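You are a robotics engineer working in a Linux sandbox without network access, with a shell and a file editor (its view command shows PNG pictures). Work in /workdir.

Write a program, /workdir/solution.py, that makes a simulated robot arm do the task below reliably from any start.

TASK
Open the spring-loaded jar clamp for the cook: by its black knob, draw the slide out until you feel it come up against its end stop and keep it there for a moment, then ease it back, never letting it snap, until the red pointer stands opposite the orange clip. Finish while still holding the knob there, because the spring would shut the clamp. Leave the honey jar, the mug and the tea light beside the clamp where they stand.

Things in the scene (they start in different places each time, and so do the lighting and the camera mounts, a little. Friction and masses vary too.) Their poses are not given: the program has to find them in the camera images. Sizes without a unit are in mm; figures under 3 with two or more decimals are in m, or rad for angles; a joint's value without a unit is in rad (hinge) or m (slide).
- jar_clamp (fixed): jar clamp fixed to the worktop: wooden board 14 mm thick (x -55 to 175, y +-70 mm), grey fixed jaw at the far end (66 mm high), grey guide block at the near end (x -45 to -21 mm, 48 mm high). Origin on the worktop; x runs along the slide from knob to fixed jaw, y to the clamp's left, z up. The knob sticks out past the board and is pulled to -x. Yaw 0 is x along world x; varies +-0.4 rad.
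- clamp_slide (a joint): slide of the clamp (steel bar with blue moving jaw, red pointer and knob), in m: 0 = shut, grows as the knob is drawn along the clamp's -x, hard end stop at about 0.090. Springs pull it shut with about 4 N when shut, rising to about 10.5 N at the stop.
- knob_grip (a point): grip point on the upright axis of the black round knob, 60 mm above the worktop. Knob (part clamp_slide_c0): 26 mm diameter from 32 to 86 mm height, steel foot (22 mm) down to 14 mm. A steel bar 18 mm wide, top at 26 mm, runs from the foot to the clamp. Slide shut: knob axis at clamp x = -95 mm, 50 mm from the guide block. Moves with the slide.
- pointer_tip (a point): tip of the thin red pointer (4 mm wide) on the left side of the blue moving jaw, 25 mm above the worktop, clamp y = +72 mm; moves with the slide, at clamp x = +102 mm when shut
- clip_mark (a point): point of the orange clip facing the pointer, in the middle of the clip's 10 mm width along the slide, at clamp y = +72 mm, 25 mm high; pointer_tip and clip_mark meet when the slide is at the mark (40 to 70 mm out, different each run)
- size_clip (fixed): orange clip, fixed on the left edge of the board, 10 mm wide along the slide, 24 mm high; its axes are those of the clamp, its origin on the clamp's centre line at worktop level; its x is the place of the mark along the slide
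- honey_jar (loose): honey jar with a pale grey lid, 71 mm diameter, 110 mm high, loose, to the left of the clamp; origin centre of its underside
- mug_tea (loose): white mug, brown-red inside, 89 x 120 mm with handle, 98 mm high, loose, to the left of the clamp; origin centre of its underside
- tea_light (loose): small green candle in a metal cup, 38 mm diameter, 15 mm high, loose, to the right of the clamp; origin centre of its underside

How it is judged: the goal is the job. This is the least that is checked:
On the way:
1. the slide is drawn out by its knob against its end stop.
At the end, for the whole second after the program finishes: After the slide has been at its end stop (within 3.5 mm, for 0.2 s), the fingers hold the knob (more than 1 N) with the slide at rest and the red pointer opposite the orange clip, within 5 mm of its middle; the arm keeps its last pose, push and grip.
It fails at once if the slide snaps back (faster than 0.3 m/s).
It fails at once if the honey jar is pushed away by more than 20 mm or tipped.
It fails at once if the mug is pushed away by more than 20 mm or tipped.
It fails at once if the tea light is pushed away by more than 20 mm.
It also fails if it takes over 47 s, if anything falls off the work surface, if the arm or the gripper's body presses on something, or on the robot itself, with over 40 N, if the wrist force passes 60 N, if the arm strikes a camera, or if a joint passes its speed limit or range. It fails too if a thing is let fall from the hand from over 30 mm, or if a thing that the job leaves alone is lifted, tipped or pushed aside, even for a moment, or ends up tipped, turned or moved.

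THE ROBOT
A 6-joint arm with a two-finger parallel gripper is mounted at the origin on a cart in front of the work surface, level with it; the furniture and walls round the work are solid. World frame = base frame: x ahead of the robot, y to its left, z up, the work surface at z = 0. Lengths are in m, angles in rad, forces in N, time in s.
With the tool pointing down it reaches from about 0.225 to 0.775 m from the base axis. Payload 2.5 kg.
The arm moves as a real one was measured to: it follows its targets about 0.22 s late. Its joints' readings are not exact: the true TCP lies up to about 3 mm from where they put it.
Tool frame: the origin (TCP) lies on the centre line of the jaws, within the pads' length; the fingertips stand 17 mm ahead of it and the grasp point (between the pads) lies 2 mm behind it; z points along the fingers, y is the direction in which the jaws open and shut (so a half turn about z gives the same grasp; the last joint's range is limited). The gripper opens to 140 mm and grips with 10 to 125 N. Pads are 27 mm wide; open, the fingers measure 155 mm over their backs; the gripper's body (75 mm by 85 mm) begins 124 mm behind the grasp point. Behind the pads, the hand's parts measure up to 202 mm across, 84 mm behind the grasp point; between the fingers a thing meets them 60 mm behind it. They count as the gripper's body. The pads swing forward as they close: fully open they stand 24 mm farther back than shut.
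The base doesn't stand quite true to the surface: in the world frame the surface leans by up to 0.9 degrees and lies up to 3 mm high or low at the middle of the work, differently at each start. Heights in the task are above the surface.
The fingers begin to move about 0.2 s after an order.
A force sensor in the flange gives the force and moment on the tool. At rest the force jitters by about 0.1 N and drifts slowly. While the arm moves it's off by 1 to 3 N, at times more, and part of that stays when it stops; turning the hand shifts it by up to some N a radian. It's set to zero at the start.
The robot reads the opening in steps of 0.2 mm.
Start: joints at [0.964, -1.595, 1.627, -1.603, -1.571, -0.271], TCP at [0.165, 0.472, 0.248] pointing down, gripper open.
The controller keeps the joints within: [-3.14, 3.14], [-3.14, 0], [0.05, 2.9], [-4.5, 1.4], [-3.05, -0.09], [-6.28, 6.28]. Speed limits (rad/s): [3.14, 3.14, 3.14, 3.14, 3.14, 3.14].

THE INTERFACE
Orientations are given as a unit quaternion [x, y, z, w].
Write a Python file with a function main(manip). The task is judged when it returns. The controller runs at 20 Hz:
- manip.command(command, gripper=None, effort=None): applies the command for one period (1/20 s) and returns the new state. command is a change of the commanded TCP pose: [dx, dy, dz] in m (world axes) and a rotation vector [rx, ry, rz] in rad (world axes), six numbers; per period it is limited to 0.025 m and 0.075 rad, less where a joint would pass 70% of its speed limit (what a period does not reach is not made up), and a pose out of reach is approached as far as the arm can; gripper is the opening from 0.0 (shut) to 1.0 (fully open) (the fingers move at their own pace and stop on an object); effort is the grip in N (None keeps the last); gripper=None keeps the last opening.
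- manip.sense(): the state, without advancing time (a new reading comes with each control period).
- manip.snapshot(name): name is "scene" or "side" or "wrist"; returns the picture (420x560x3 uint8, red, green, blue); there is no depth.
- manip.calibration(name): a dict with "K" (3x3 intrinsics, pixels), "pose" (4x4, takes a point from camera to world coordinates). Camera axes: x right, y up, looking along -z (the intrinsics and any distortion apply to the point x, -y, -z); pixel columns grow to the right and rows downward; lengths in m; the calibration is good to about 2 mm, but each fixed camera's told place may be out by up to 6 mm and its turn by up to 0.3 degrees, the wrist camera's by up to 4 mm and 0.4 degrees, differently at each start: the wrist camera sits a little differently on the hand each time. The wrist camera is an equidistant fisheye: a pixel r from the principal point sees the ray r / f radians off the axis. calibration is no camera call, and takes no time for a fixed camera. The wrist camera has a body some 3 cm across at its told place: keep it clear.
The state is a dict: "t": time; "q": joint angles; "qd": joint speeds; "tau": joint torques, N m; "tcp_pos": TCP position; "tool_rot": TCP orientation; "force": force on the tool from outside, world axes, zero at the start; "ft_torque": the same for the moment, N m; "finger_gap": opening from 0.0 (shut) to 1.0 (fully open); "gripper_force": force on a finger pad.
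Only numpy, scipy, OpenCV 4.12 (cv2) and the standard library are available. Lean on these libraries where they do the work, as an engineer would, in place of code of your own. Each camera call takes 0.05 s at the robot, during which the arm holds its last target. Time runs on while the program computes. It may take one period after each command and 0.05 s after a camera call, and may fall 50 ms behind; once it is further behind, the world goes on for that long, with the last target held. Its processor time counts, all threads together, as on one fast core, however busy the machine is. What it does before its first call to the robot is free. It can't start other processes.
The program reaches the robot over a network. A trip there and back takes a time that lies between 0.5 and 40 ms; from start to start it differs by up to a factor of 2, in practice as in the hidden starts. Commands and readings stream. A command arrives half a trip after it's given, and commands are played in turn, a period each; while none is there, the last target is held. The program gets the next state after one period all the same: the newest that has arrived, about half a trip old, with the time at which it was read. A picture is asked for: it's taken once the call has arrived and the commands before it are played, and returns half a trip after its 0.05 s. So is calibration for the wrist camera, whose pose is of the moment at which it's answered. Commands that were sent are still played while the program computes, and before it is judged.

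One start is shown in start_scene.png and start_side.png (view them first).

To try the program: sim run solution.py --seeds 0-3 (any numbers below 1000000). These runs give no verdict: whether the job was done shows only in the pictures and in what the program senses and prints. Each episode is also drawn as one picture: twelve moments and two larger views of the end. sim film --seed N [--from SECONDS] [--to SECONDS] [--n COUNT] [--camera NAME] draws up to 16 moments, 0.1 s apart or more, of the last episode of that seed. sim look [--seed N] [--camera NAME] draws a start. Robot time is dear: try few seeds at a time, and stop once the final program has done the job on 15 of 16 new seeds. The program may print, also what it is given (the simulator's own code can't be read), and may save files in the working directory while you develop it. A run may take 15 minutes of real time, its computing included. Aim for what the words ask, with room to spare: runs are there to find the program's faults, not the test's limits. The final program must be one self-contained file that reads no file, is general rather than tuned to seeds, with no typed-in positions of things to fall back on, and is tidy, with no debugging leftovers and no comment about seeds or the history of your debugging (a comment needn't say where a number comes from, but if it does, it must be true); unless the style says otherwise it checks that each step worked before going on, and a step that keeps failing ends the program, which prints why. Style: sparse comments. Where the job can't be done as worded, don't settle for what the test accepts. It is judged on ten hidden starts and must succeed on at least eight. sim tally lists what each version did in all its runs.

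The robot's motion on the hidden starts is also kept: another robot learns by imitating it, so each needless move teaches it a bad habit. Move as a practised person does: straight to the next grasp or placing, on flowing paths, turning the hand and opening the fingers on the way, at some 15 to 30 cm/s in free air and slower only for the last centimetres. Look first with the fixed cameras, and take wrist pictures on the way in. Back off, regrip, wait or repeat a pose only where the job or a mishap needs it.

View /workdir/start_scene.png

View /workdir/start_side.png

```bash
cd /workdir; ls -la; sim --help; sim run --help; sim look --help; sim film --help; python3 -c "import matplotlib, PIL"; nproc
```

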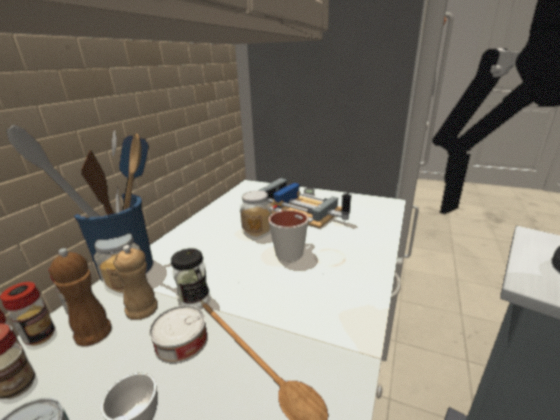

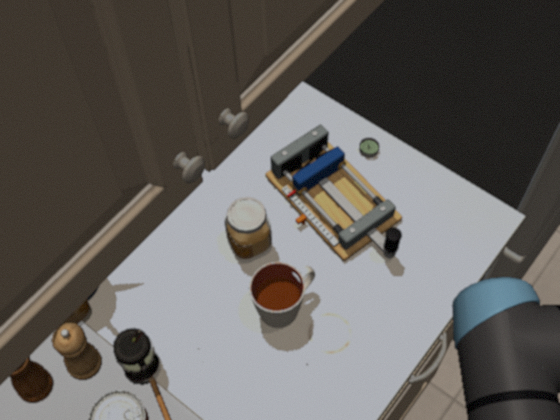

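```text
total 716
drwxr-xr-x  3 agent agent   4096 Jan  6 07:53 .
drwxr-xr-x 23 root  root    4096 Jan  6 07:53 ..
drwxr-xr-x  2 agent agent   4096 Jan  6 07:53 pics
-rw-r--r--  1 agent agent 345933 Jan  1  1970 start_scene.png
-rw-r--r--  1 agent agent 369683 Jan  1  1970 start_side.png
usage: sim [-h] {run,look,film,tally} ...

positional arguments:
  {run,look,film,tally}

options:
  -h, --help            show this help message and exit
usage: sim run [-h] [--seeds SEEDS] [--film] program

positional arguments:
  program

options:
  -h, --help     show this help message and exit
  --seeds SEEDS
  --film
usage: sim look [-h] [--seed SEED] [--camera CAMERA]

options:
  -h, --help       show this help message and exit
  --seed SEED
  --camera CAMERA
usage: sim film [-h] [--seed SEED] [--from START] [--to STOP] [--n N]
                [--camera CAMERA]

options:
  -h, --help       show this help message and exit
  --seed SEED
  --from START
  --to STOP
  --n N
  --camera CAMERA
4
Traceback (most recent call last):
  File "<string>", line 1, in <module>
    import matplotlib, PIL
ModuleNotFoundError: No module named 'matplotlib'
```

```bash
cd /workdir; for s in 1 2 3; do sim look --seed $s; done; sim look --seed 1 --camera wrist; ls pics; sim tally
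```

```text
picture: /workdir/pics/look_1.png
picture: /workdir/pics/look_2.png
picture: /workdir/pics/look_3.png
picture: /workdir/pics/look_4.png
look_1.png
look_2.png
look_3.png
look_4.png
no runs yet
```

View /workdir/pics/look_1.png

View /workdir/pics/look_2.png

View /workdir/pics/look_4.png

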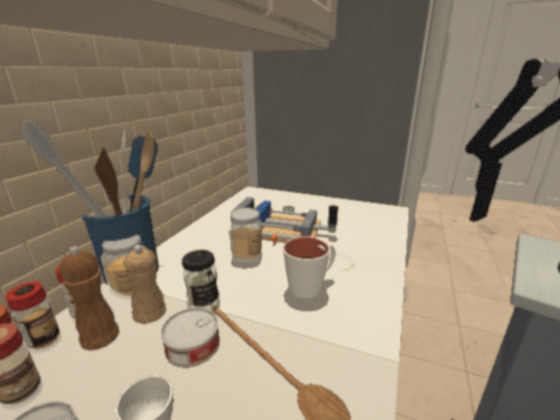

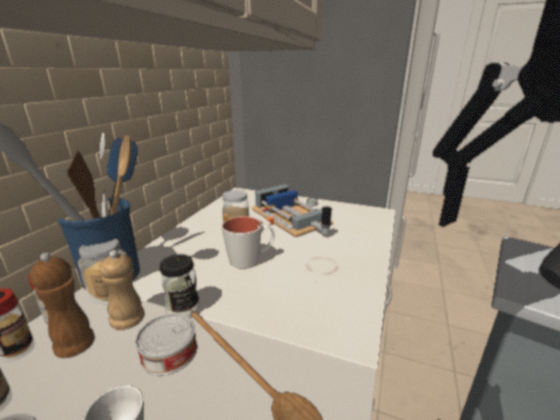

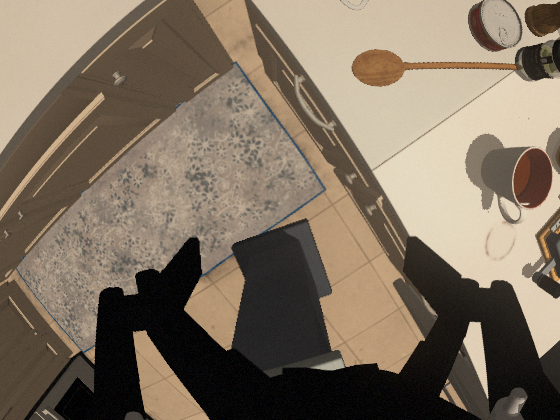

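```bash
cd /workdir; mkdir -p data; cat > probe.py <<'E'
import numpy as np, cv2, pickle, os, glob
def main(manip):
    d={}
    d['s']=manip.sense()
    for n in ('scene','side','wrist'):
        d[n]=manip.snapshot(n); d[n+'_cal']=manip.calibration(n)
    np.set_printoptions(precision=4,suppress=True)
    k=len(glob.glob('/workdir/data/p*.pkl'))
    if k==0:
      print(d['s'])
      for n in ('scene','side','wrist'): print(n,d[n+'_cal'])
    print(d['side_cal']['pose'][:3,3])
    pickle.dump(d,open('/workdir/data/p_%d.pkl'%int(d['side'].sum()),'wb'))
E
time sim run probe.py --seeds 0-5; ls data
```

```text
seed 0: ran (1.47 s)
  peaks (forces smoothed over 0.04 s; joint_speed as a share of its limit): {'wrist_N': 0.03, 'joint_speed': 0.0}
  printed:
    [0.1205 0.5729 1.217 ]
seed 1: ran (1.46 s)
  peaks (forces smoothed over 0.04 s; joint_speed as a share of its limit): {'wrist_N': 0.03, 'joint_speed': 0.0}
  printed:
    [0.1532 0.5891 1.2401]
seed 2: ran (1.47 s)
  peaks (forces smoothed over 0.04 s; joint_speed as a share of its limit): {'wrist_N': 0.02, 'joint_speed': 0.0}
  printed:
    {'t': 0.0, 'q': array([ 0.9637, -1.5945,  1.6272, -1.6035, -1.5708, -0.2713]), 'qd': array([-0.0004, -0.0003,  0.0002,  0.0005, -0.0002, -0.0002]), 'tau': array([  0.0779, -22.9857, -23.6777,  -2.6263,  -0.0097,  -0.0057]), 'tcp_pos': array([0.1648, 0.4721, 0.2482]), 'tool_rot': array([0.8153, 0.579 , 0.    , 0.    ]), 'force': array([0., 0., 0.]), 'ft_torque': array([-0.0001,  0.001 ,  0.0007]), 'gripper_force': 0.0, 'finger_gap': 0.9997499999999999}
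    scene {'K': array([[315.0059,   0.    , 284.6392],
           [  0.    , 315.0059, 210.908 ],
           [  0.    ,   0.    ,   1.    ]]), 'pose': array([[-0.8169,  0.2354, -0.5265,  0.1983],
           [-0.5767, -0.3427,  0.7416,  0.8123],
           [-0.0058,  0.9094,  0.4158,  0.4084],
           [ 0.    ,  0.    ,  0.    ,  1.    ]])}
    side {'K': array([[765.9046,   0.    , 291.7927],
           [  0.    , 765.9046, 213.9207],
           [  0.    ,   0.    ,   1.    ]]), 'pose': array([[-0.5967,  0.6945, -0.4021,  0.1396],
           [-0.8021, -0.532 ,  0.2714,  0.5702],
           [-0.0255,  0.4844,  0.8745,  1.2313],
           [ 0.    ,  0.    ,  0.    ,  1.    ]])}
    wrist {'K': array([[325.1923,   0.    , 281.108 ],
           [  0.    , 325.1923, 208.6881],
           [  0.    ,   0.    ,   1.    ]]), 'pose': array([[ 0.9443,  0.3195,  0.079 ,  0.1743],
           [-0.3291,  0.9168,  0.2261,  0.5544],
           [-0.0002, -0.2395,  0.9709,  0.4547],
           [ 0.    ,  0.    ,  0.    ,  1.    ]])}
    [0.1396 0.5702 1.2313]
seed 3: ran (1.47 s)
  peaks (forces smoothed over 0.04 s; joint_speed as a share of its limit): {'wrist_N': 0.02, 'joint_speed': 0.0}
  printed:
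    [0.1016 0.5753 1.2172]
seed 4: ran (1.46 s)
  peaks (forces smoothed over 0.04 s; joint_speed as a share of its limit): {'wrist_N': 0.02, 'joint_speed': 0.0}
  printed:
    [0.1377 0.5926 1.2413]
seed 5: ran (1.47 s)
  peaks (forces smoothed over 0.04 s; joint_speed as a share of its limit): {'wrist_N': 0.02, 'joint_speed': 0.0}
  printed:
    [0.1491 0.5621 1.2242]
6 run
p_59641012.pkl
p_60234143.pkl
p_62053437.pkl
p_63506316.pkl
p_64325483.pkl
p_69321676.pkl

real	0m10.639s
user	0m0.036s
sys	0m0.010s
```

```bash
cd /workdir; cat > v1.py <<'E'
import pickle,glob,cv2,numpy as np
np.set_printoptions(precision=4,suppress=True)
T=[];R=[]
for f in sorted(glob.glob('data/p_*.pkl')):
    d=pickle.load(open(f,'rb'))
    T.append(d['side'][...,::-1])
    from scipy.spatial.transform import Rotation as Ro
    H=np.eye(4);H[:3,:3]=Ro.from_quat(d['s']['tool_rot']).as_matrix();H[:3,3]=d['s']['tcp_pos']
    print(np.linalg.inv(H)@d['wrist_cal']['pose'], d['wrist_cal']['K'][0,0],d['side_cal']['K'][0,0],d['side_cal'].keys())
    # rectified top view at z=0.025
    K=d['side_cal']['K'];P=np.linalg.inv(d['side_cal']['pose'])
    xs=np.arange(0.2,0.9,0.001);ys=np.arange(0.6,-0.1,-0.001)
    X,Y=np.meshgrid(xs,ys);p=np.stack([X,Y,0*X+0.014,0*X+1],-1)@P.T
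    u=K[0,0]*p[...,0]/-p[...,2]+K[0,2];v=K[1,1]*p[...,1]/p[...,2]+K[1,2]
    R.append(cv2.remap(d['side'][...,::-1],u.astype('f'),v.astype('f'),cv2.INTER_CUBIC))
cv2.imwrite('a.png',np.vstack([np.hstack(T[:3]),np.hstack(T[3:])]))
cv2.imwrite('b.png',np.vstack([np.hstack(R[:3]),np.hstack(R[3:])]))
E
python3 v1.py
```

View /workdir/a.png

View /workdir/b.png

```text
[[ 0.0004  0.9709  0.2395  0.0809]
 [ 1.     -0.0005  0.0001 -0.0181]
 [ 0.0002  0.2395 -0.9709 -0.2065]
 [ 0.      0.      0.      1.    ]] 325.19226210127806 765.904550474129 dict_keys(['K', 'pose'])
[[ 0.0004  0.9709  0.2395  0.0809]
 [ 1.     -0.0005  0.0001 -0.0181]
 [ 0.0002  0.2395 -0.9709 -0.2065]
 [ 0.      0.      0.      1.    ]] 325.19226210127806 765.904550474129 dict_keys(['K', 'pose'])
[[ 0.0004  0.9709  0.2395  0.0809]
 [ 1.     -0.0005  0.0001 -0.0181]
 [ 0.0002  0.2395 -0.9709 -0.2065]
 [ 0.      0.      0.      1.    ]] 325.19226210127806 765.904550474129 dict_keys(['K', 'pose'])
[[ 0.0004  0.9709  0.2395  0.0809]
 [ 1.     -0.0005  0.0001 -0.0181]
 [ 0.0002  0.2395 -0.9709 -0.2065]
 [ 0.      0.      0.      1.    ]] 325.19226210127806 765.904550474129 dict_keys(['K', 'pose'])
[[ 0.0004  0.9709  0.2395  0.0809]
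 [ 1.     -0.0005  0.0001 -0.0181]
 [ 0.0002  0.2395 -0.9709 -0.2065]
 [ 0.      0.      0.      1.    ]] 325.19226210127806 765.904550474129 dict_keys(['K', 'pose'])
[[ 0.0004  0.9709  0.2395  0.0809]
 [ 1.     -0.0005  0.0001 -0.0181]
 [ 0.0002  0.2395 -0.9709 -0.2065]
 [ 0.      0.      0.      1.    ]] 325.19226210127806 765.904550474129 dict_keys(['K', 'pose'])
```

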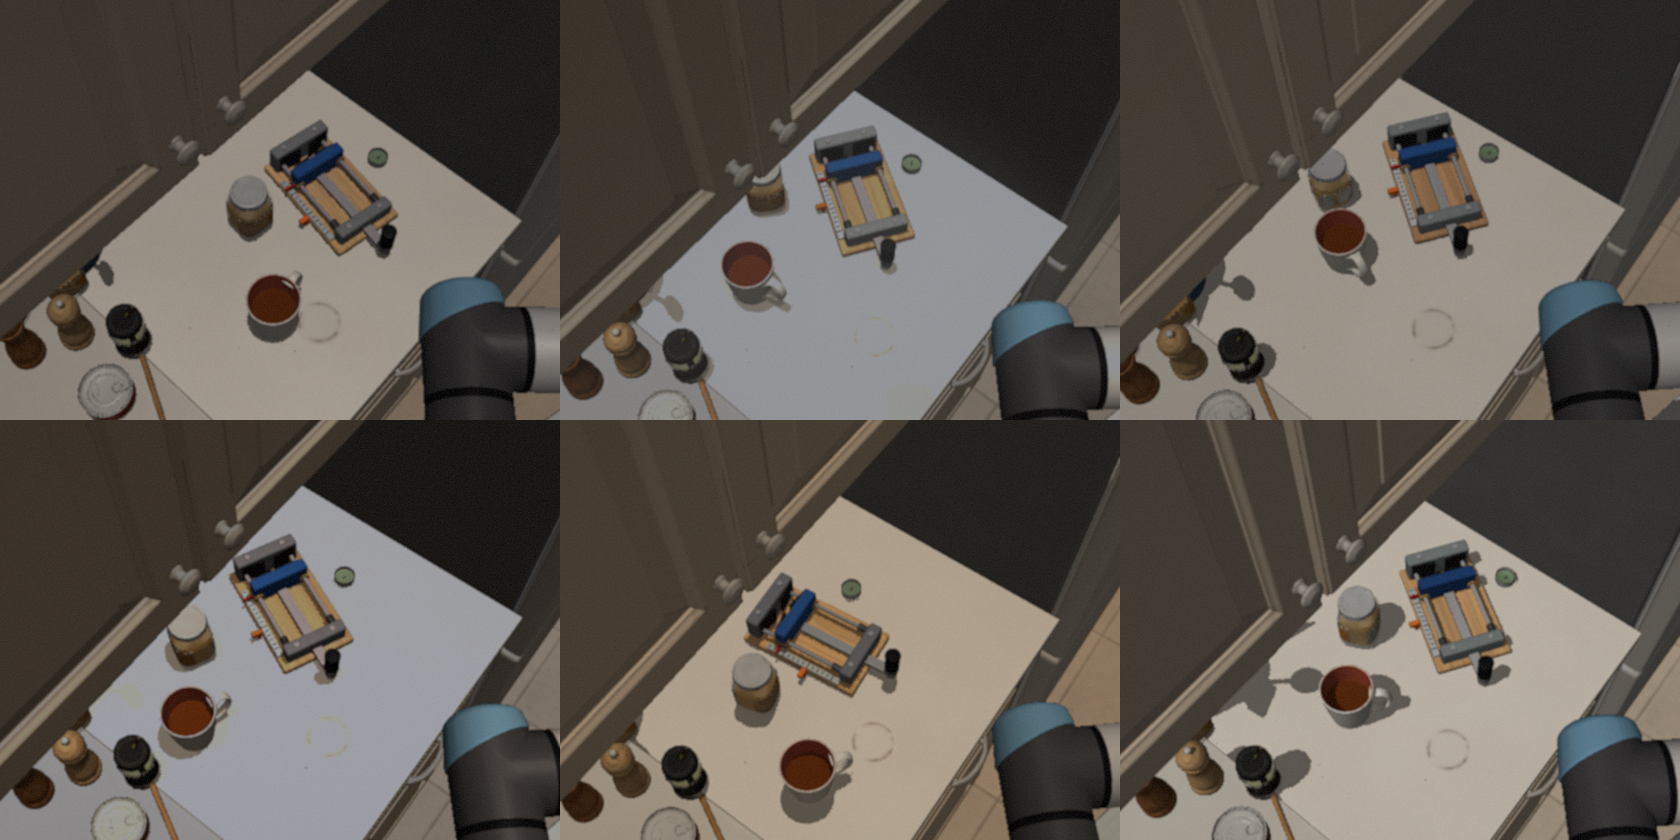

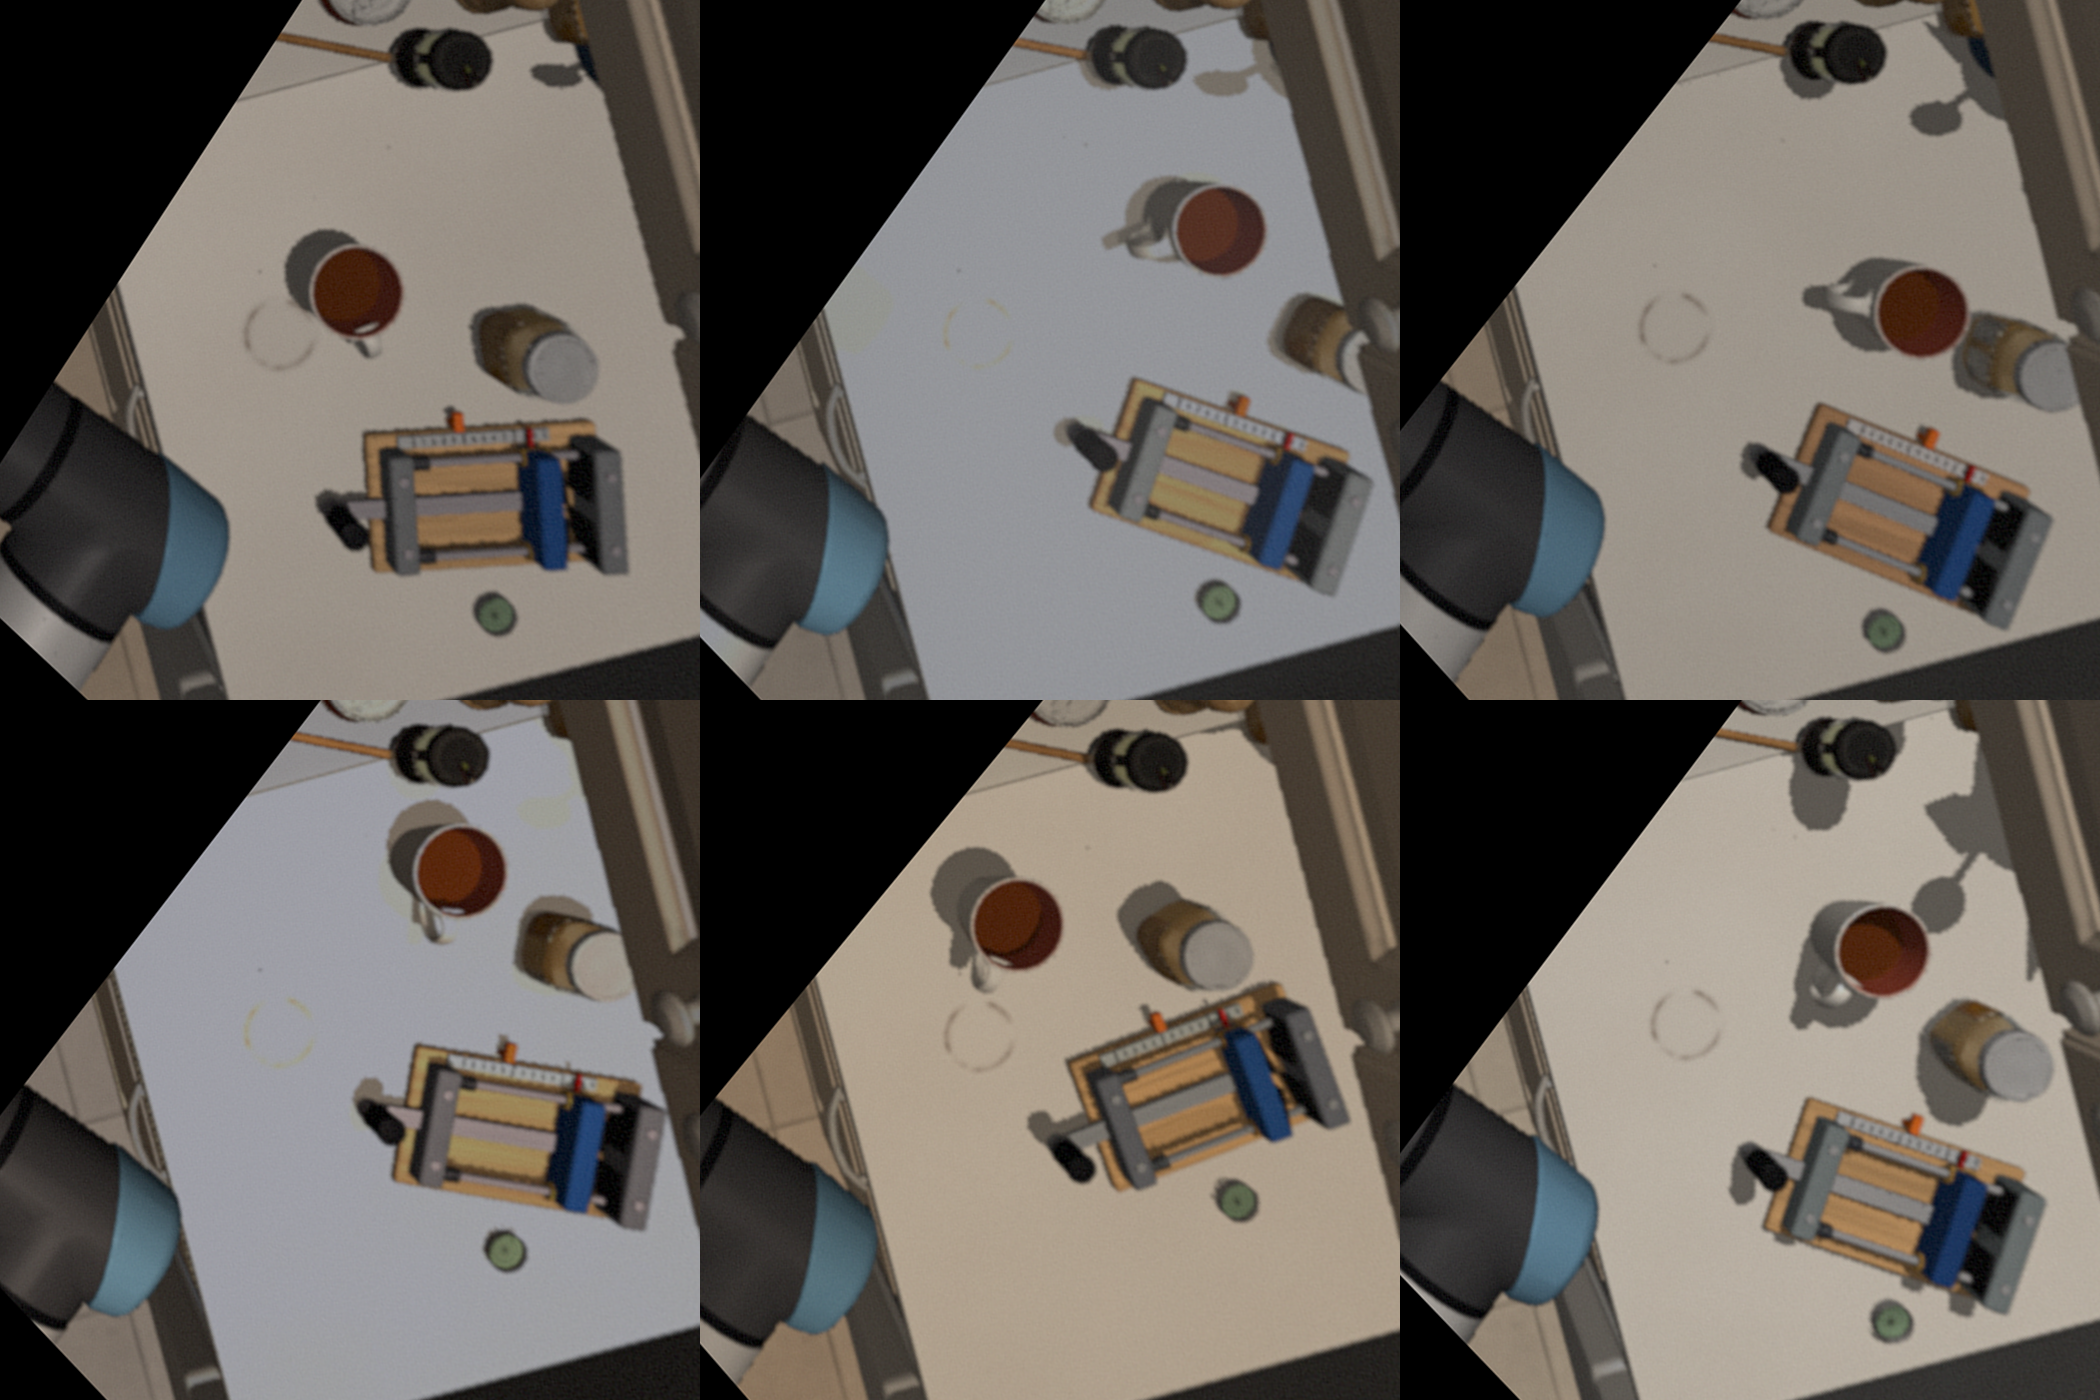

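```bash
cd /workdir; cat > v2.py <<'E'
import pickle,glob,cv2,numpy as np
fs=sorted(glob.glob('data/p_*.pkl'))
d=pickle.load(open(fs[0],'rb'))
a=cv2.resize(d['scene'][...,::-1],None,fx=2,fy=2,interpolation=cv2.INTER_CUBIC)
b=cv2.resize(d['side'][...,::-1],None,fx=2,fy=2,interpolation=cv2.INTER_CUBIC)
cv2.imwrite('a.png',(255*(np.hstack([a,b])/255.)**.65).astype('u1'))
T=[]
for f in fs:
    d=pickle.load(open(f,'rb'));im=d['side']
    h=cv2.cvtColor(im,cv2.COLOR_RGB2HSV);m=cv2.inRange(h,(102,150,40),(125,255,255));m[260:]=0;m[:,:150]=0
    v,u=np.nonzero(m);u=int(np.median(u));v=int(np.median(v))
    T.append(cv2.resize(im[v-50:v+120,u-70:u+110,::-1],None,fx=4,fy=4,interpolation=cv2.INTER_CUBIC))
cv2.imwrite('b.png',np.vstack([np.hstack(T[:3]),np.hstack(T[3:])]))
E
python3 v2.py
```

View /workdir/a.png

View /workdir/b.png

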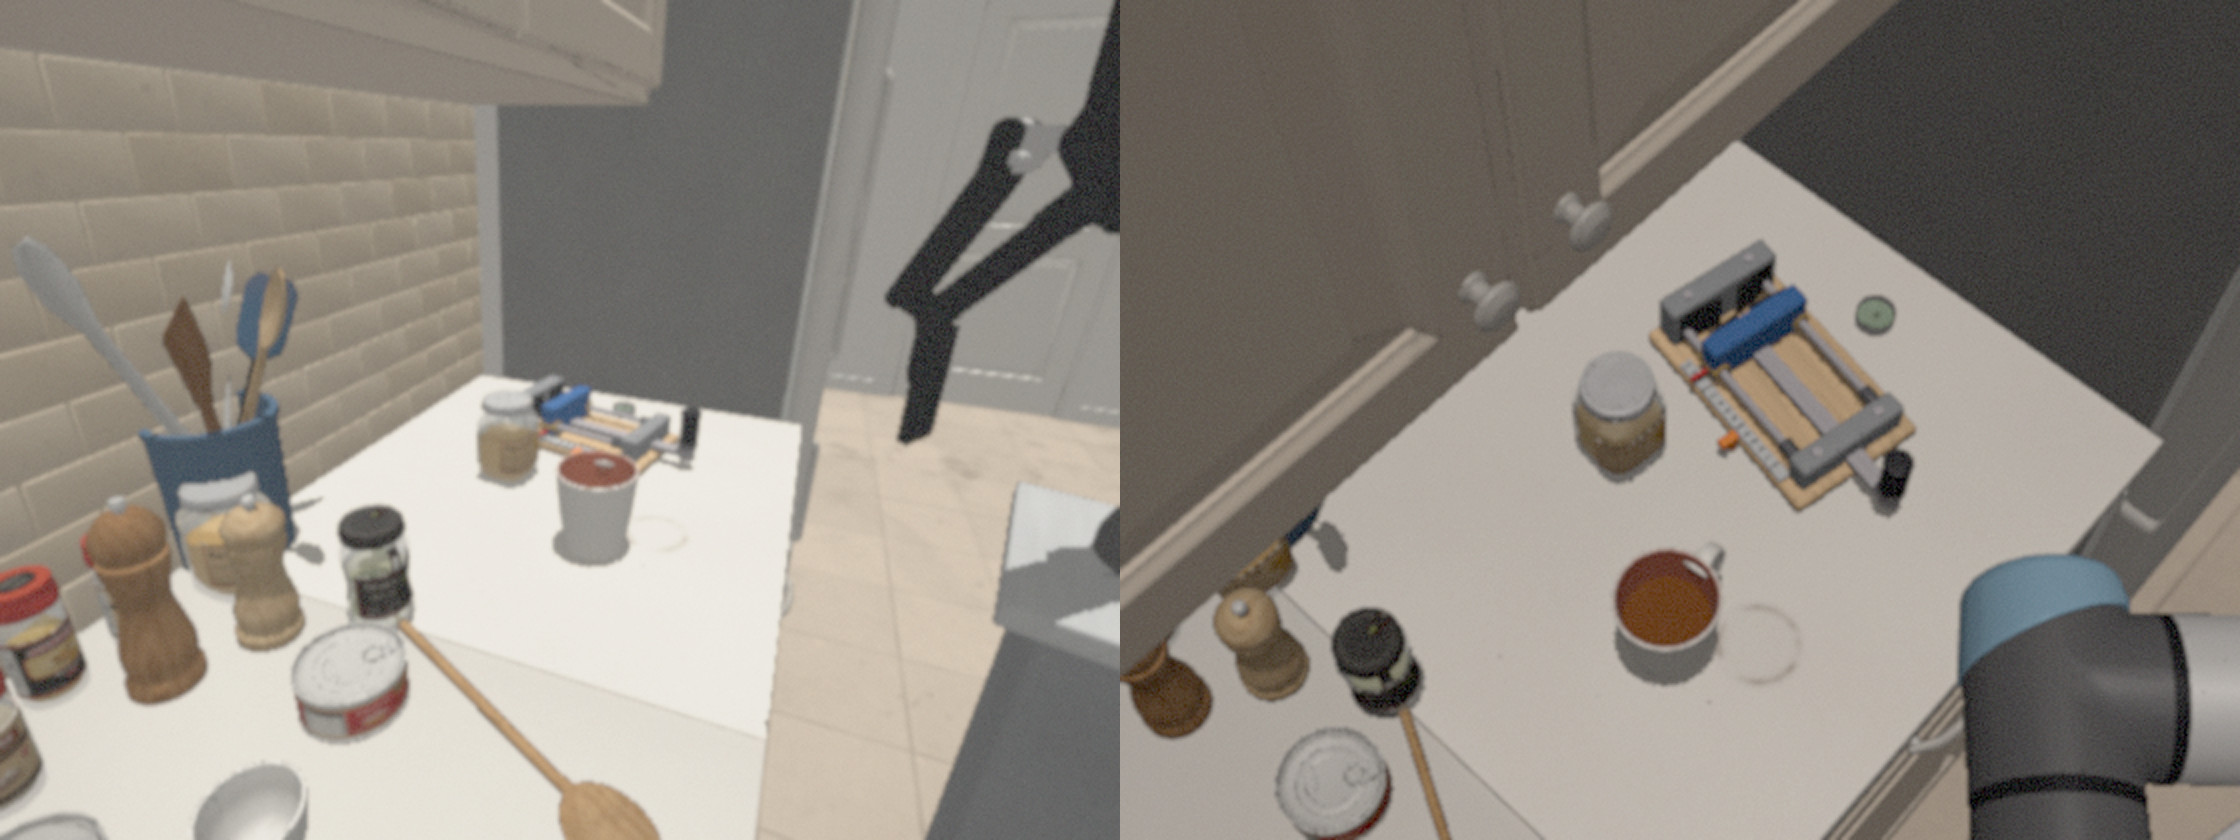

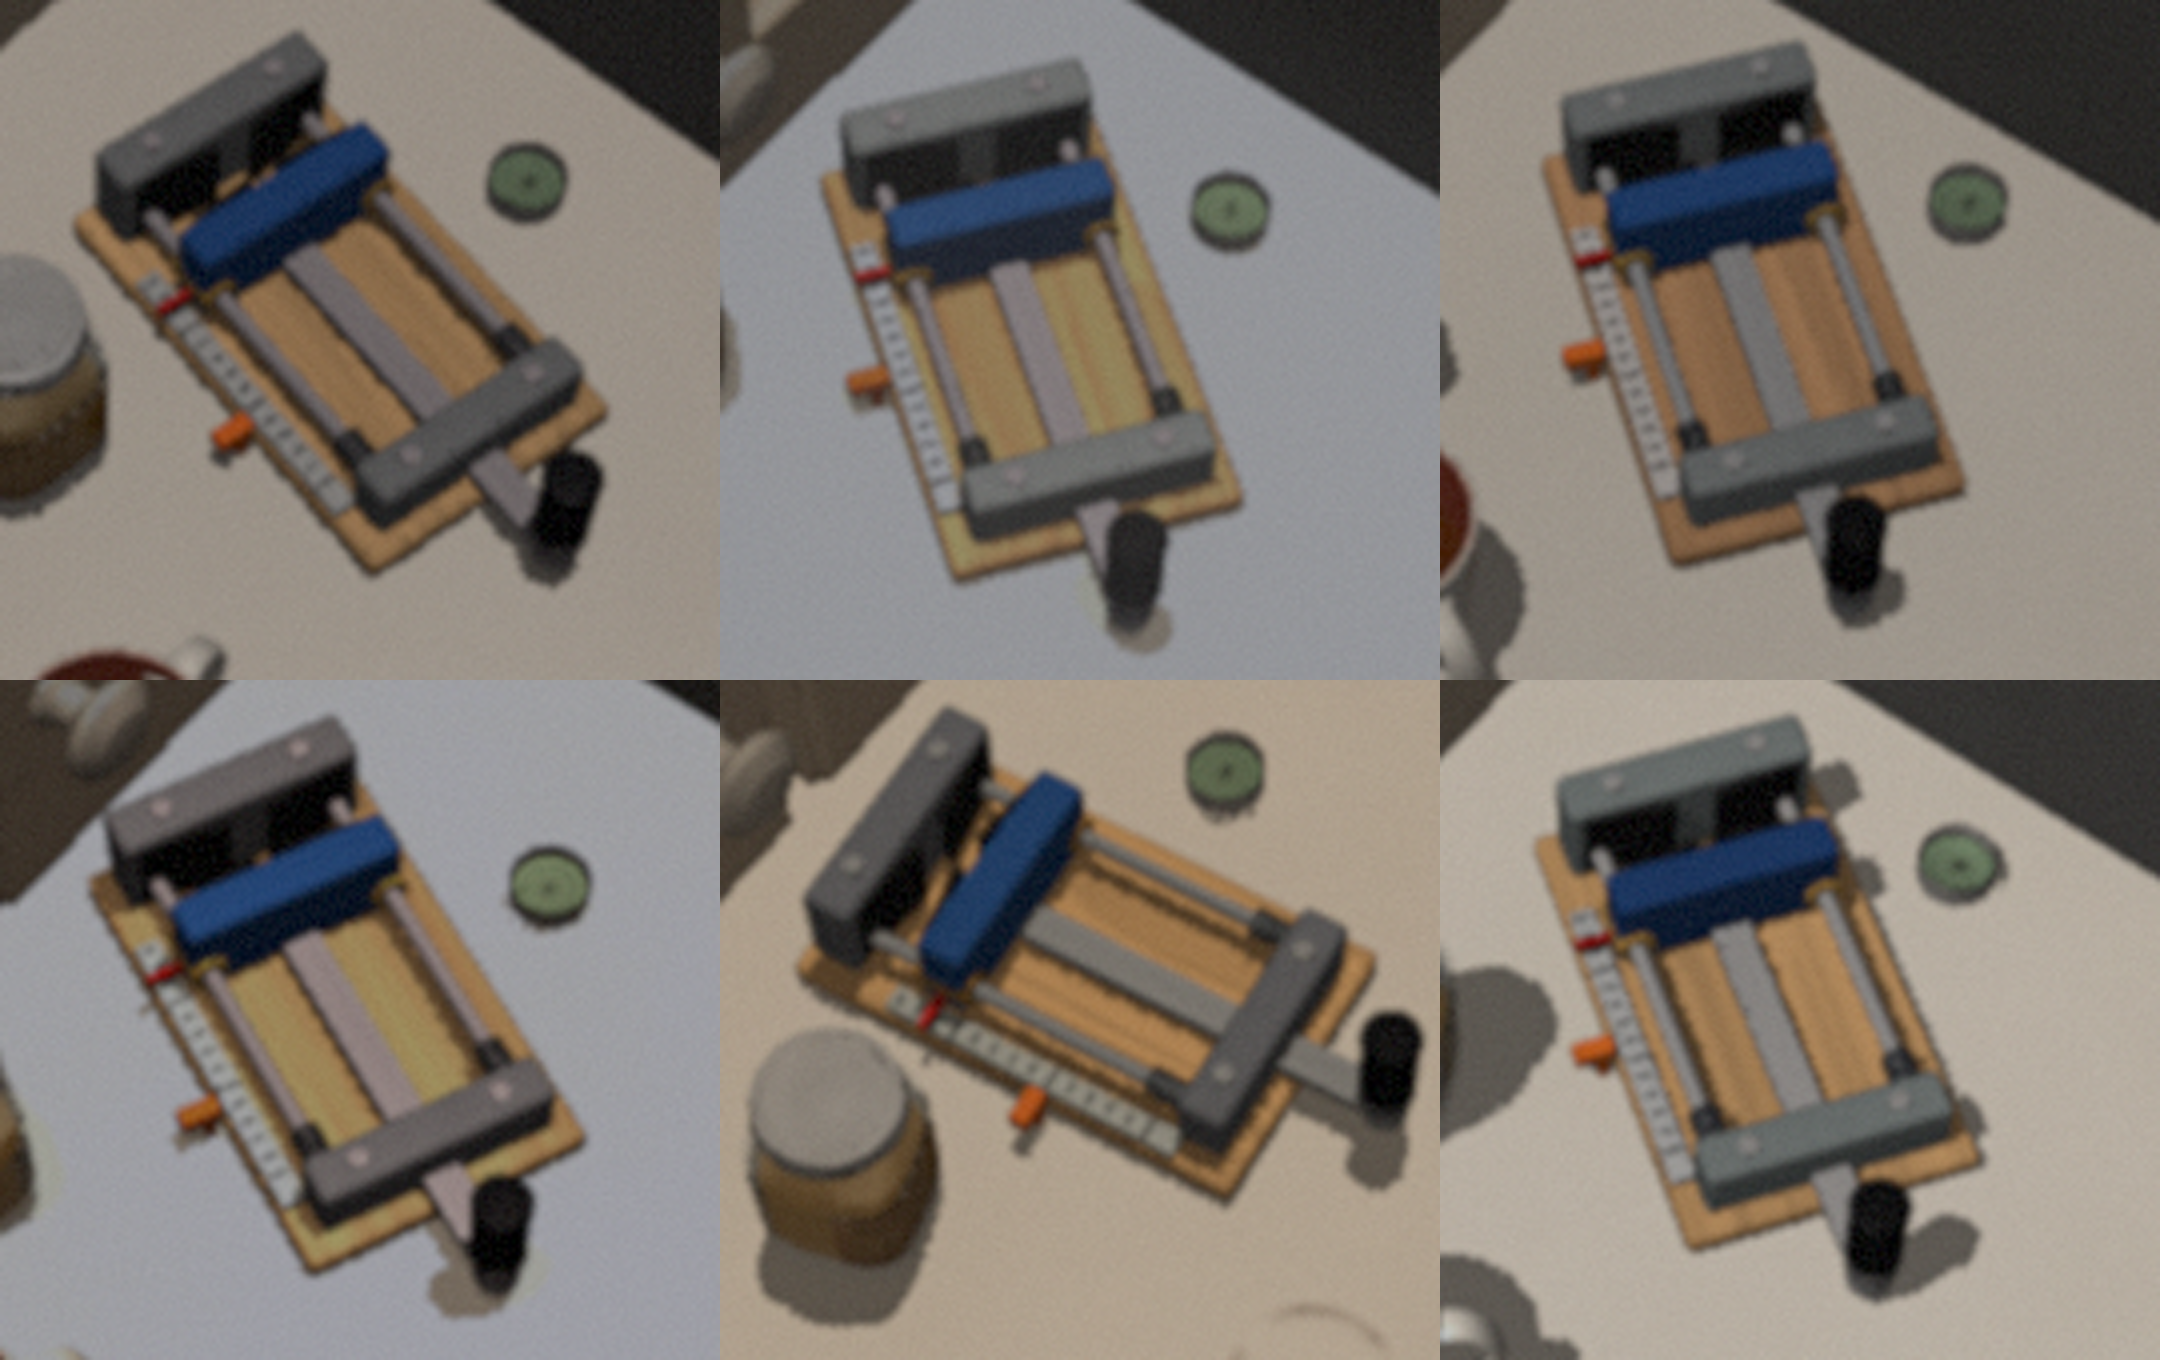

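```bash
cd /workdir; cat > vis.py <<'E'
import cv2
import numpy as np
from scipy.spatial.transform import Rotation

KNOB_X, KNOB_R, KNOB_LOW, KNOB_TOP, GRIP_Z = -0.095, 0.013, 0.032, 0.086, 0.060
JAW_X, JAW_Z = 0.108, 0.045
POINTER_X, MARK_Z = 0.102, 0.025


class Failure(Exception):
    pass


class Frame:
    """A level frame on the worktop."""

    def __init__(self, origin, yaw):
        self.origin, self.yaw = np.array([origin[0], origin[1], 0.0]), yaw
        self.axes = Rotation.from_euler("z", yaw).as_matrix()

    def to_world(self, p):
        return np.asarray(p) @ self.axes.T + self.origin

    def to_local(self, p):
        return (np.asarray(p) - self.origin) @ self.axes


class View:
    def __init__(self, image, K, pose, fisheye):
        self.image, self.K, self.pose, self.fisheye = image, K, pose, fisheye

    def plan(self, frame, xs, ys, z):
        """The picture resampled on the frame's plane at height z; columns are xs, rows ys."""
        x, y = np.meshgrid(xs, ys)
        world = frame.to_world(np.dstack([x, y, np.full_like(x, z)]))
        ray = (world - self.pose[:3, 3]) @ self.pose[:3, :3] * [1, -1, -1]
        if self.fisheye:
            r = np.hypot(ray[..., 0], ray[..., 1]) + 1e-12
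            scale = np.arctan2(r, ray[..., 2]) / r
        else:
            scale = 1 / ray[..., 2]
        u = self.K[0, 0] * ray[..., 0] * scale + self.K[0, 2]
        v = self.K[1, 1] * ray[..., 1] * scale + self.K[1, 2]
        return cv2.remap(self.image, u.astype("f4"), v.astype("f4"), cv2.INTER_LINEAR,
                         borderValue=(128, 128, 128))


def find_knob(view, frame, centre, reach, step):
    """Match the knob's dark outline near a point of the frame; returns world place and match."""
    eye = frame.to_local(view.pose[:3, 3])
    shrink = (eye[2] - KNOB_TOP) / (eye[2] - KNOB_LOW)
    foot = (eye[:2] - centre) * (1 - shrink)
    half = int((np.abs(foot).max() + KNOB_R + 0.005) / step)
    a = np.linspace(0, 2 * np.pi, 48)
    ring = KNOB_R * np.c_[np.cos(a), np.sin(a)]
    outline = np.vstack([ring, ring * shrink + foot]) / step + half
    shape = np.zeros((2 * half + 1,) * 2, "u1")
    cv2.fillConvexPoly(shape, cv2.convexHull(np.round(outline * 16).astype("i4")), 255, shift=4)
    near = cv2.dilate(shape, cv2.getStructuringElement(cv2.MORPH_ELLIPSE, (2 * int(0.004 / step) + 1,) * 2))
    inside, rim = (shape > 0).astype("f4"), (near > shape).astype("f4")
    n = half + int(reach / step)
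    grid = np.arange(-n, n + 1) * step
    patch = view.plan(frame, centre[0] + grid, centre[1] + grid, KNOB_TOP)
    light = np.log(patch.max(axis=2).astype("f4") + 30)
    match = cv2.matchTemplate(light, rim / rim.sum() - inside / inside.sum(), cv2.TM_CCORR)
    _, best, _, (col, row) = cv2.minMaxLoc(match)
    return frame.to_world([centre[0] + grid[col + half], centre[1] + grid[row + half], GRIP_Z]), best


def frame_from_knob(knob, yaw):
    return Frame(knob[:2] - KNOB_X * np.array([np.cos(yaw), np.sin(yaw)]), yaw)


def find_clamp(view):
    """The clamp's frame from a long blue jaw with a dark knob in line with it."""
    step = 0.003
    xs, ys = np.arange(0.2, 1.05, step), np.arange(-0.6, 0.6, step)
    hsv = cv2.cvtColor(view.plan(Frame((0, 0), 0), xs, ys, JAW_Z), cv2.COLOR_RGB2HSV)
    blue = cv2.morphologyEx(cv2.inRange(hsv, (100, 90, 30), (125, 255, 255)), cv2.MORPH_OPEN, np.ones((3, 3)))
    found = []
    for contour in cv2.findContours(blue, cv2.RETR_EXTERNAL, cv2.CHAIN_APPROX_NONE)[0]:
        (col, row), size, angle = cv2.minAreaRect(contour)
        length, width = max(size) * step, min(size) * step
        if not (0.06 < length < 0.14 and 0.012 < width < 0.06):
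            continue
        yaw = np.radians((angle + (90 if size[0] > size[1] else 0) + 90) % 180 - 90)
        jaw = np.array([xs[0] + col * step, ys[0] + row * step])
        knob, match = find_knob(view, Frame(jaw, yaw), np.array([KNOB_X - JAW_X, 0]), 0.04, 0.001)
        along = jaw - knob[:2]
        print(' cand',round(length,3),round(width,3),round(yaw,3),round(np.arctan2(along[1], along[0]),3),round(np.hypot(*along),4),round(match,2),knob)
        if match > 0.3 and abs(np.hypot(*along) - (JAW_X - KNOB_X)) < 0.02:
            found.append((match, frame_from_knob(knob, np.arctan2(along[1], along[0]))))
    return max(found, key=lambda f: f[0])[1] if found else None
E
cat > v3.py <<'E'
import pickle,glob,time
from vis import *
T=[]
for f in sorted(glob.glob('data/p_*.pkl')):
    d=pickle.load(open(f,'rb'));v=View(d['side'],d['side_cal']['K'],d['side_cal']['pose'],False)
    t=time.time();fr=find_clamp(v);print(time.time()-t)
    T.append(v.plan(fr,np.arange(-.15,.2,.0005),np.arange(.12,-.1,-.0005),.025)[...,::-1])
cv2.imwrite('b.png',np.vstack([np.hstack(T[:3]),np.hstack(T[3:])]))
E
python3 v3.py
```

View /workdir/b.png

```text
 cand 0.113 0.042 0.071 0.046 0.1991 0.88 [0.52831956 0.09392841 0.06      ]
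0.021193981170654297
 cand 0.105 0.029 -0.322 -0.346 0.2051 0.62 [0.57590108 0.16947017 0.06      ]
0.008389949798583984
 cand 0.107 0.05 -0.381 -0.396 0.197 0.88 [0.55696294 0.14784588 0.06      ]
0.008437633514404297
 cand 0.109 0.045 -0.197 -0.182 0.199 0.97 [0.56516065 0.19300844 0.06      ]
0.008941650390625
 cand 0.113 0.037 0.381 0.35 0.1961 1.03 [0.55630745 0.15798519 0.06      ]
0.009717464447021484
 cand 0.107 0.047 -0.343 -0.333 0.198 0.93 [0.54779233 0.14891483 0.06      ]
0.008829116821289062
```

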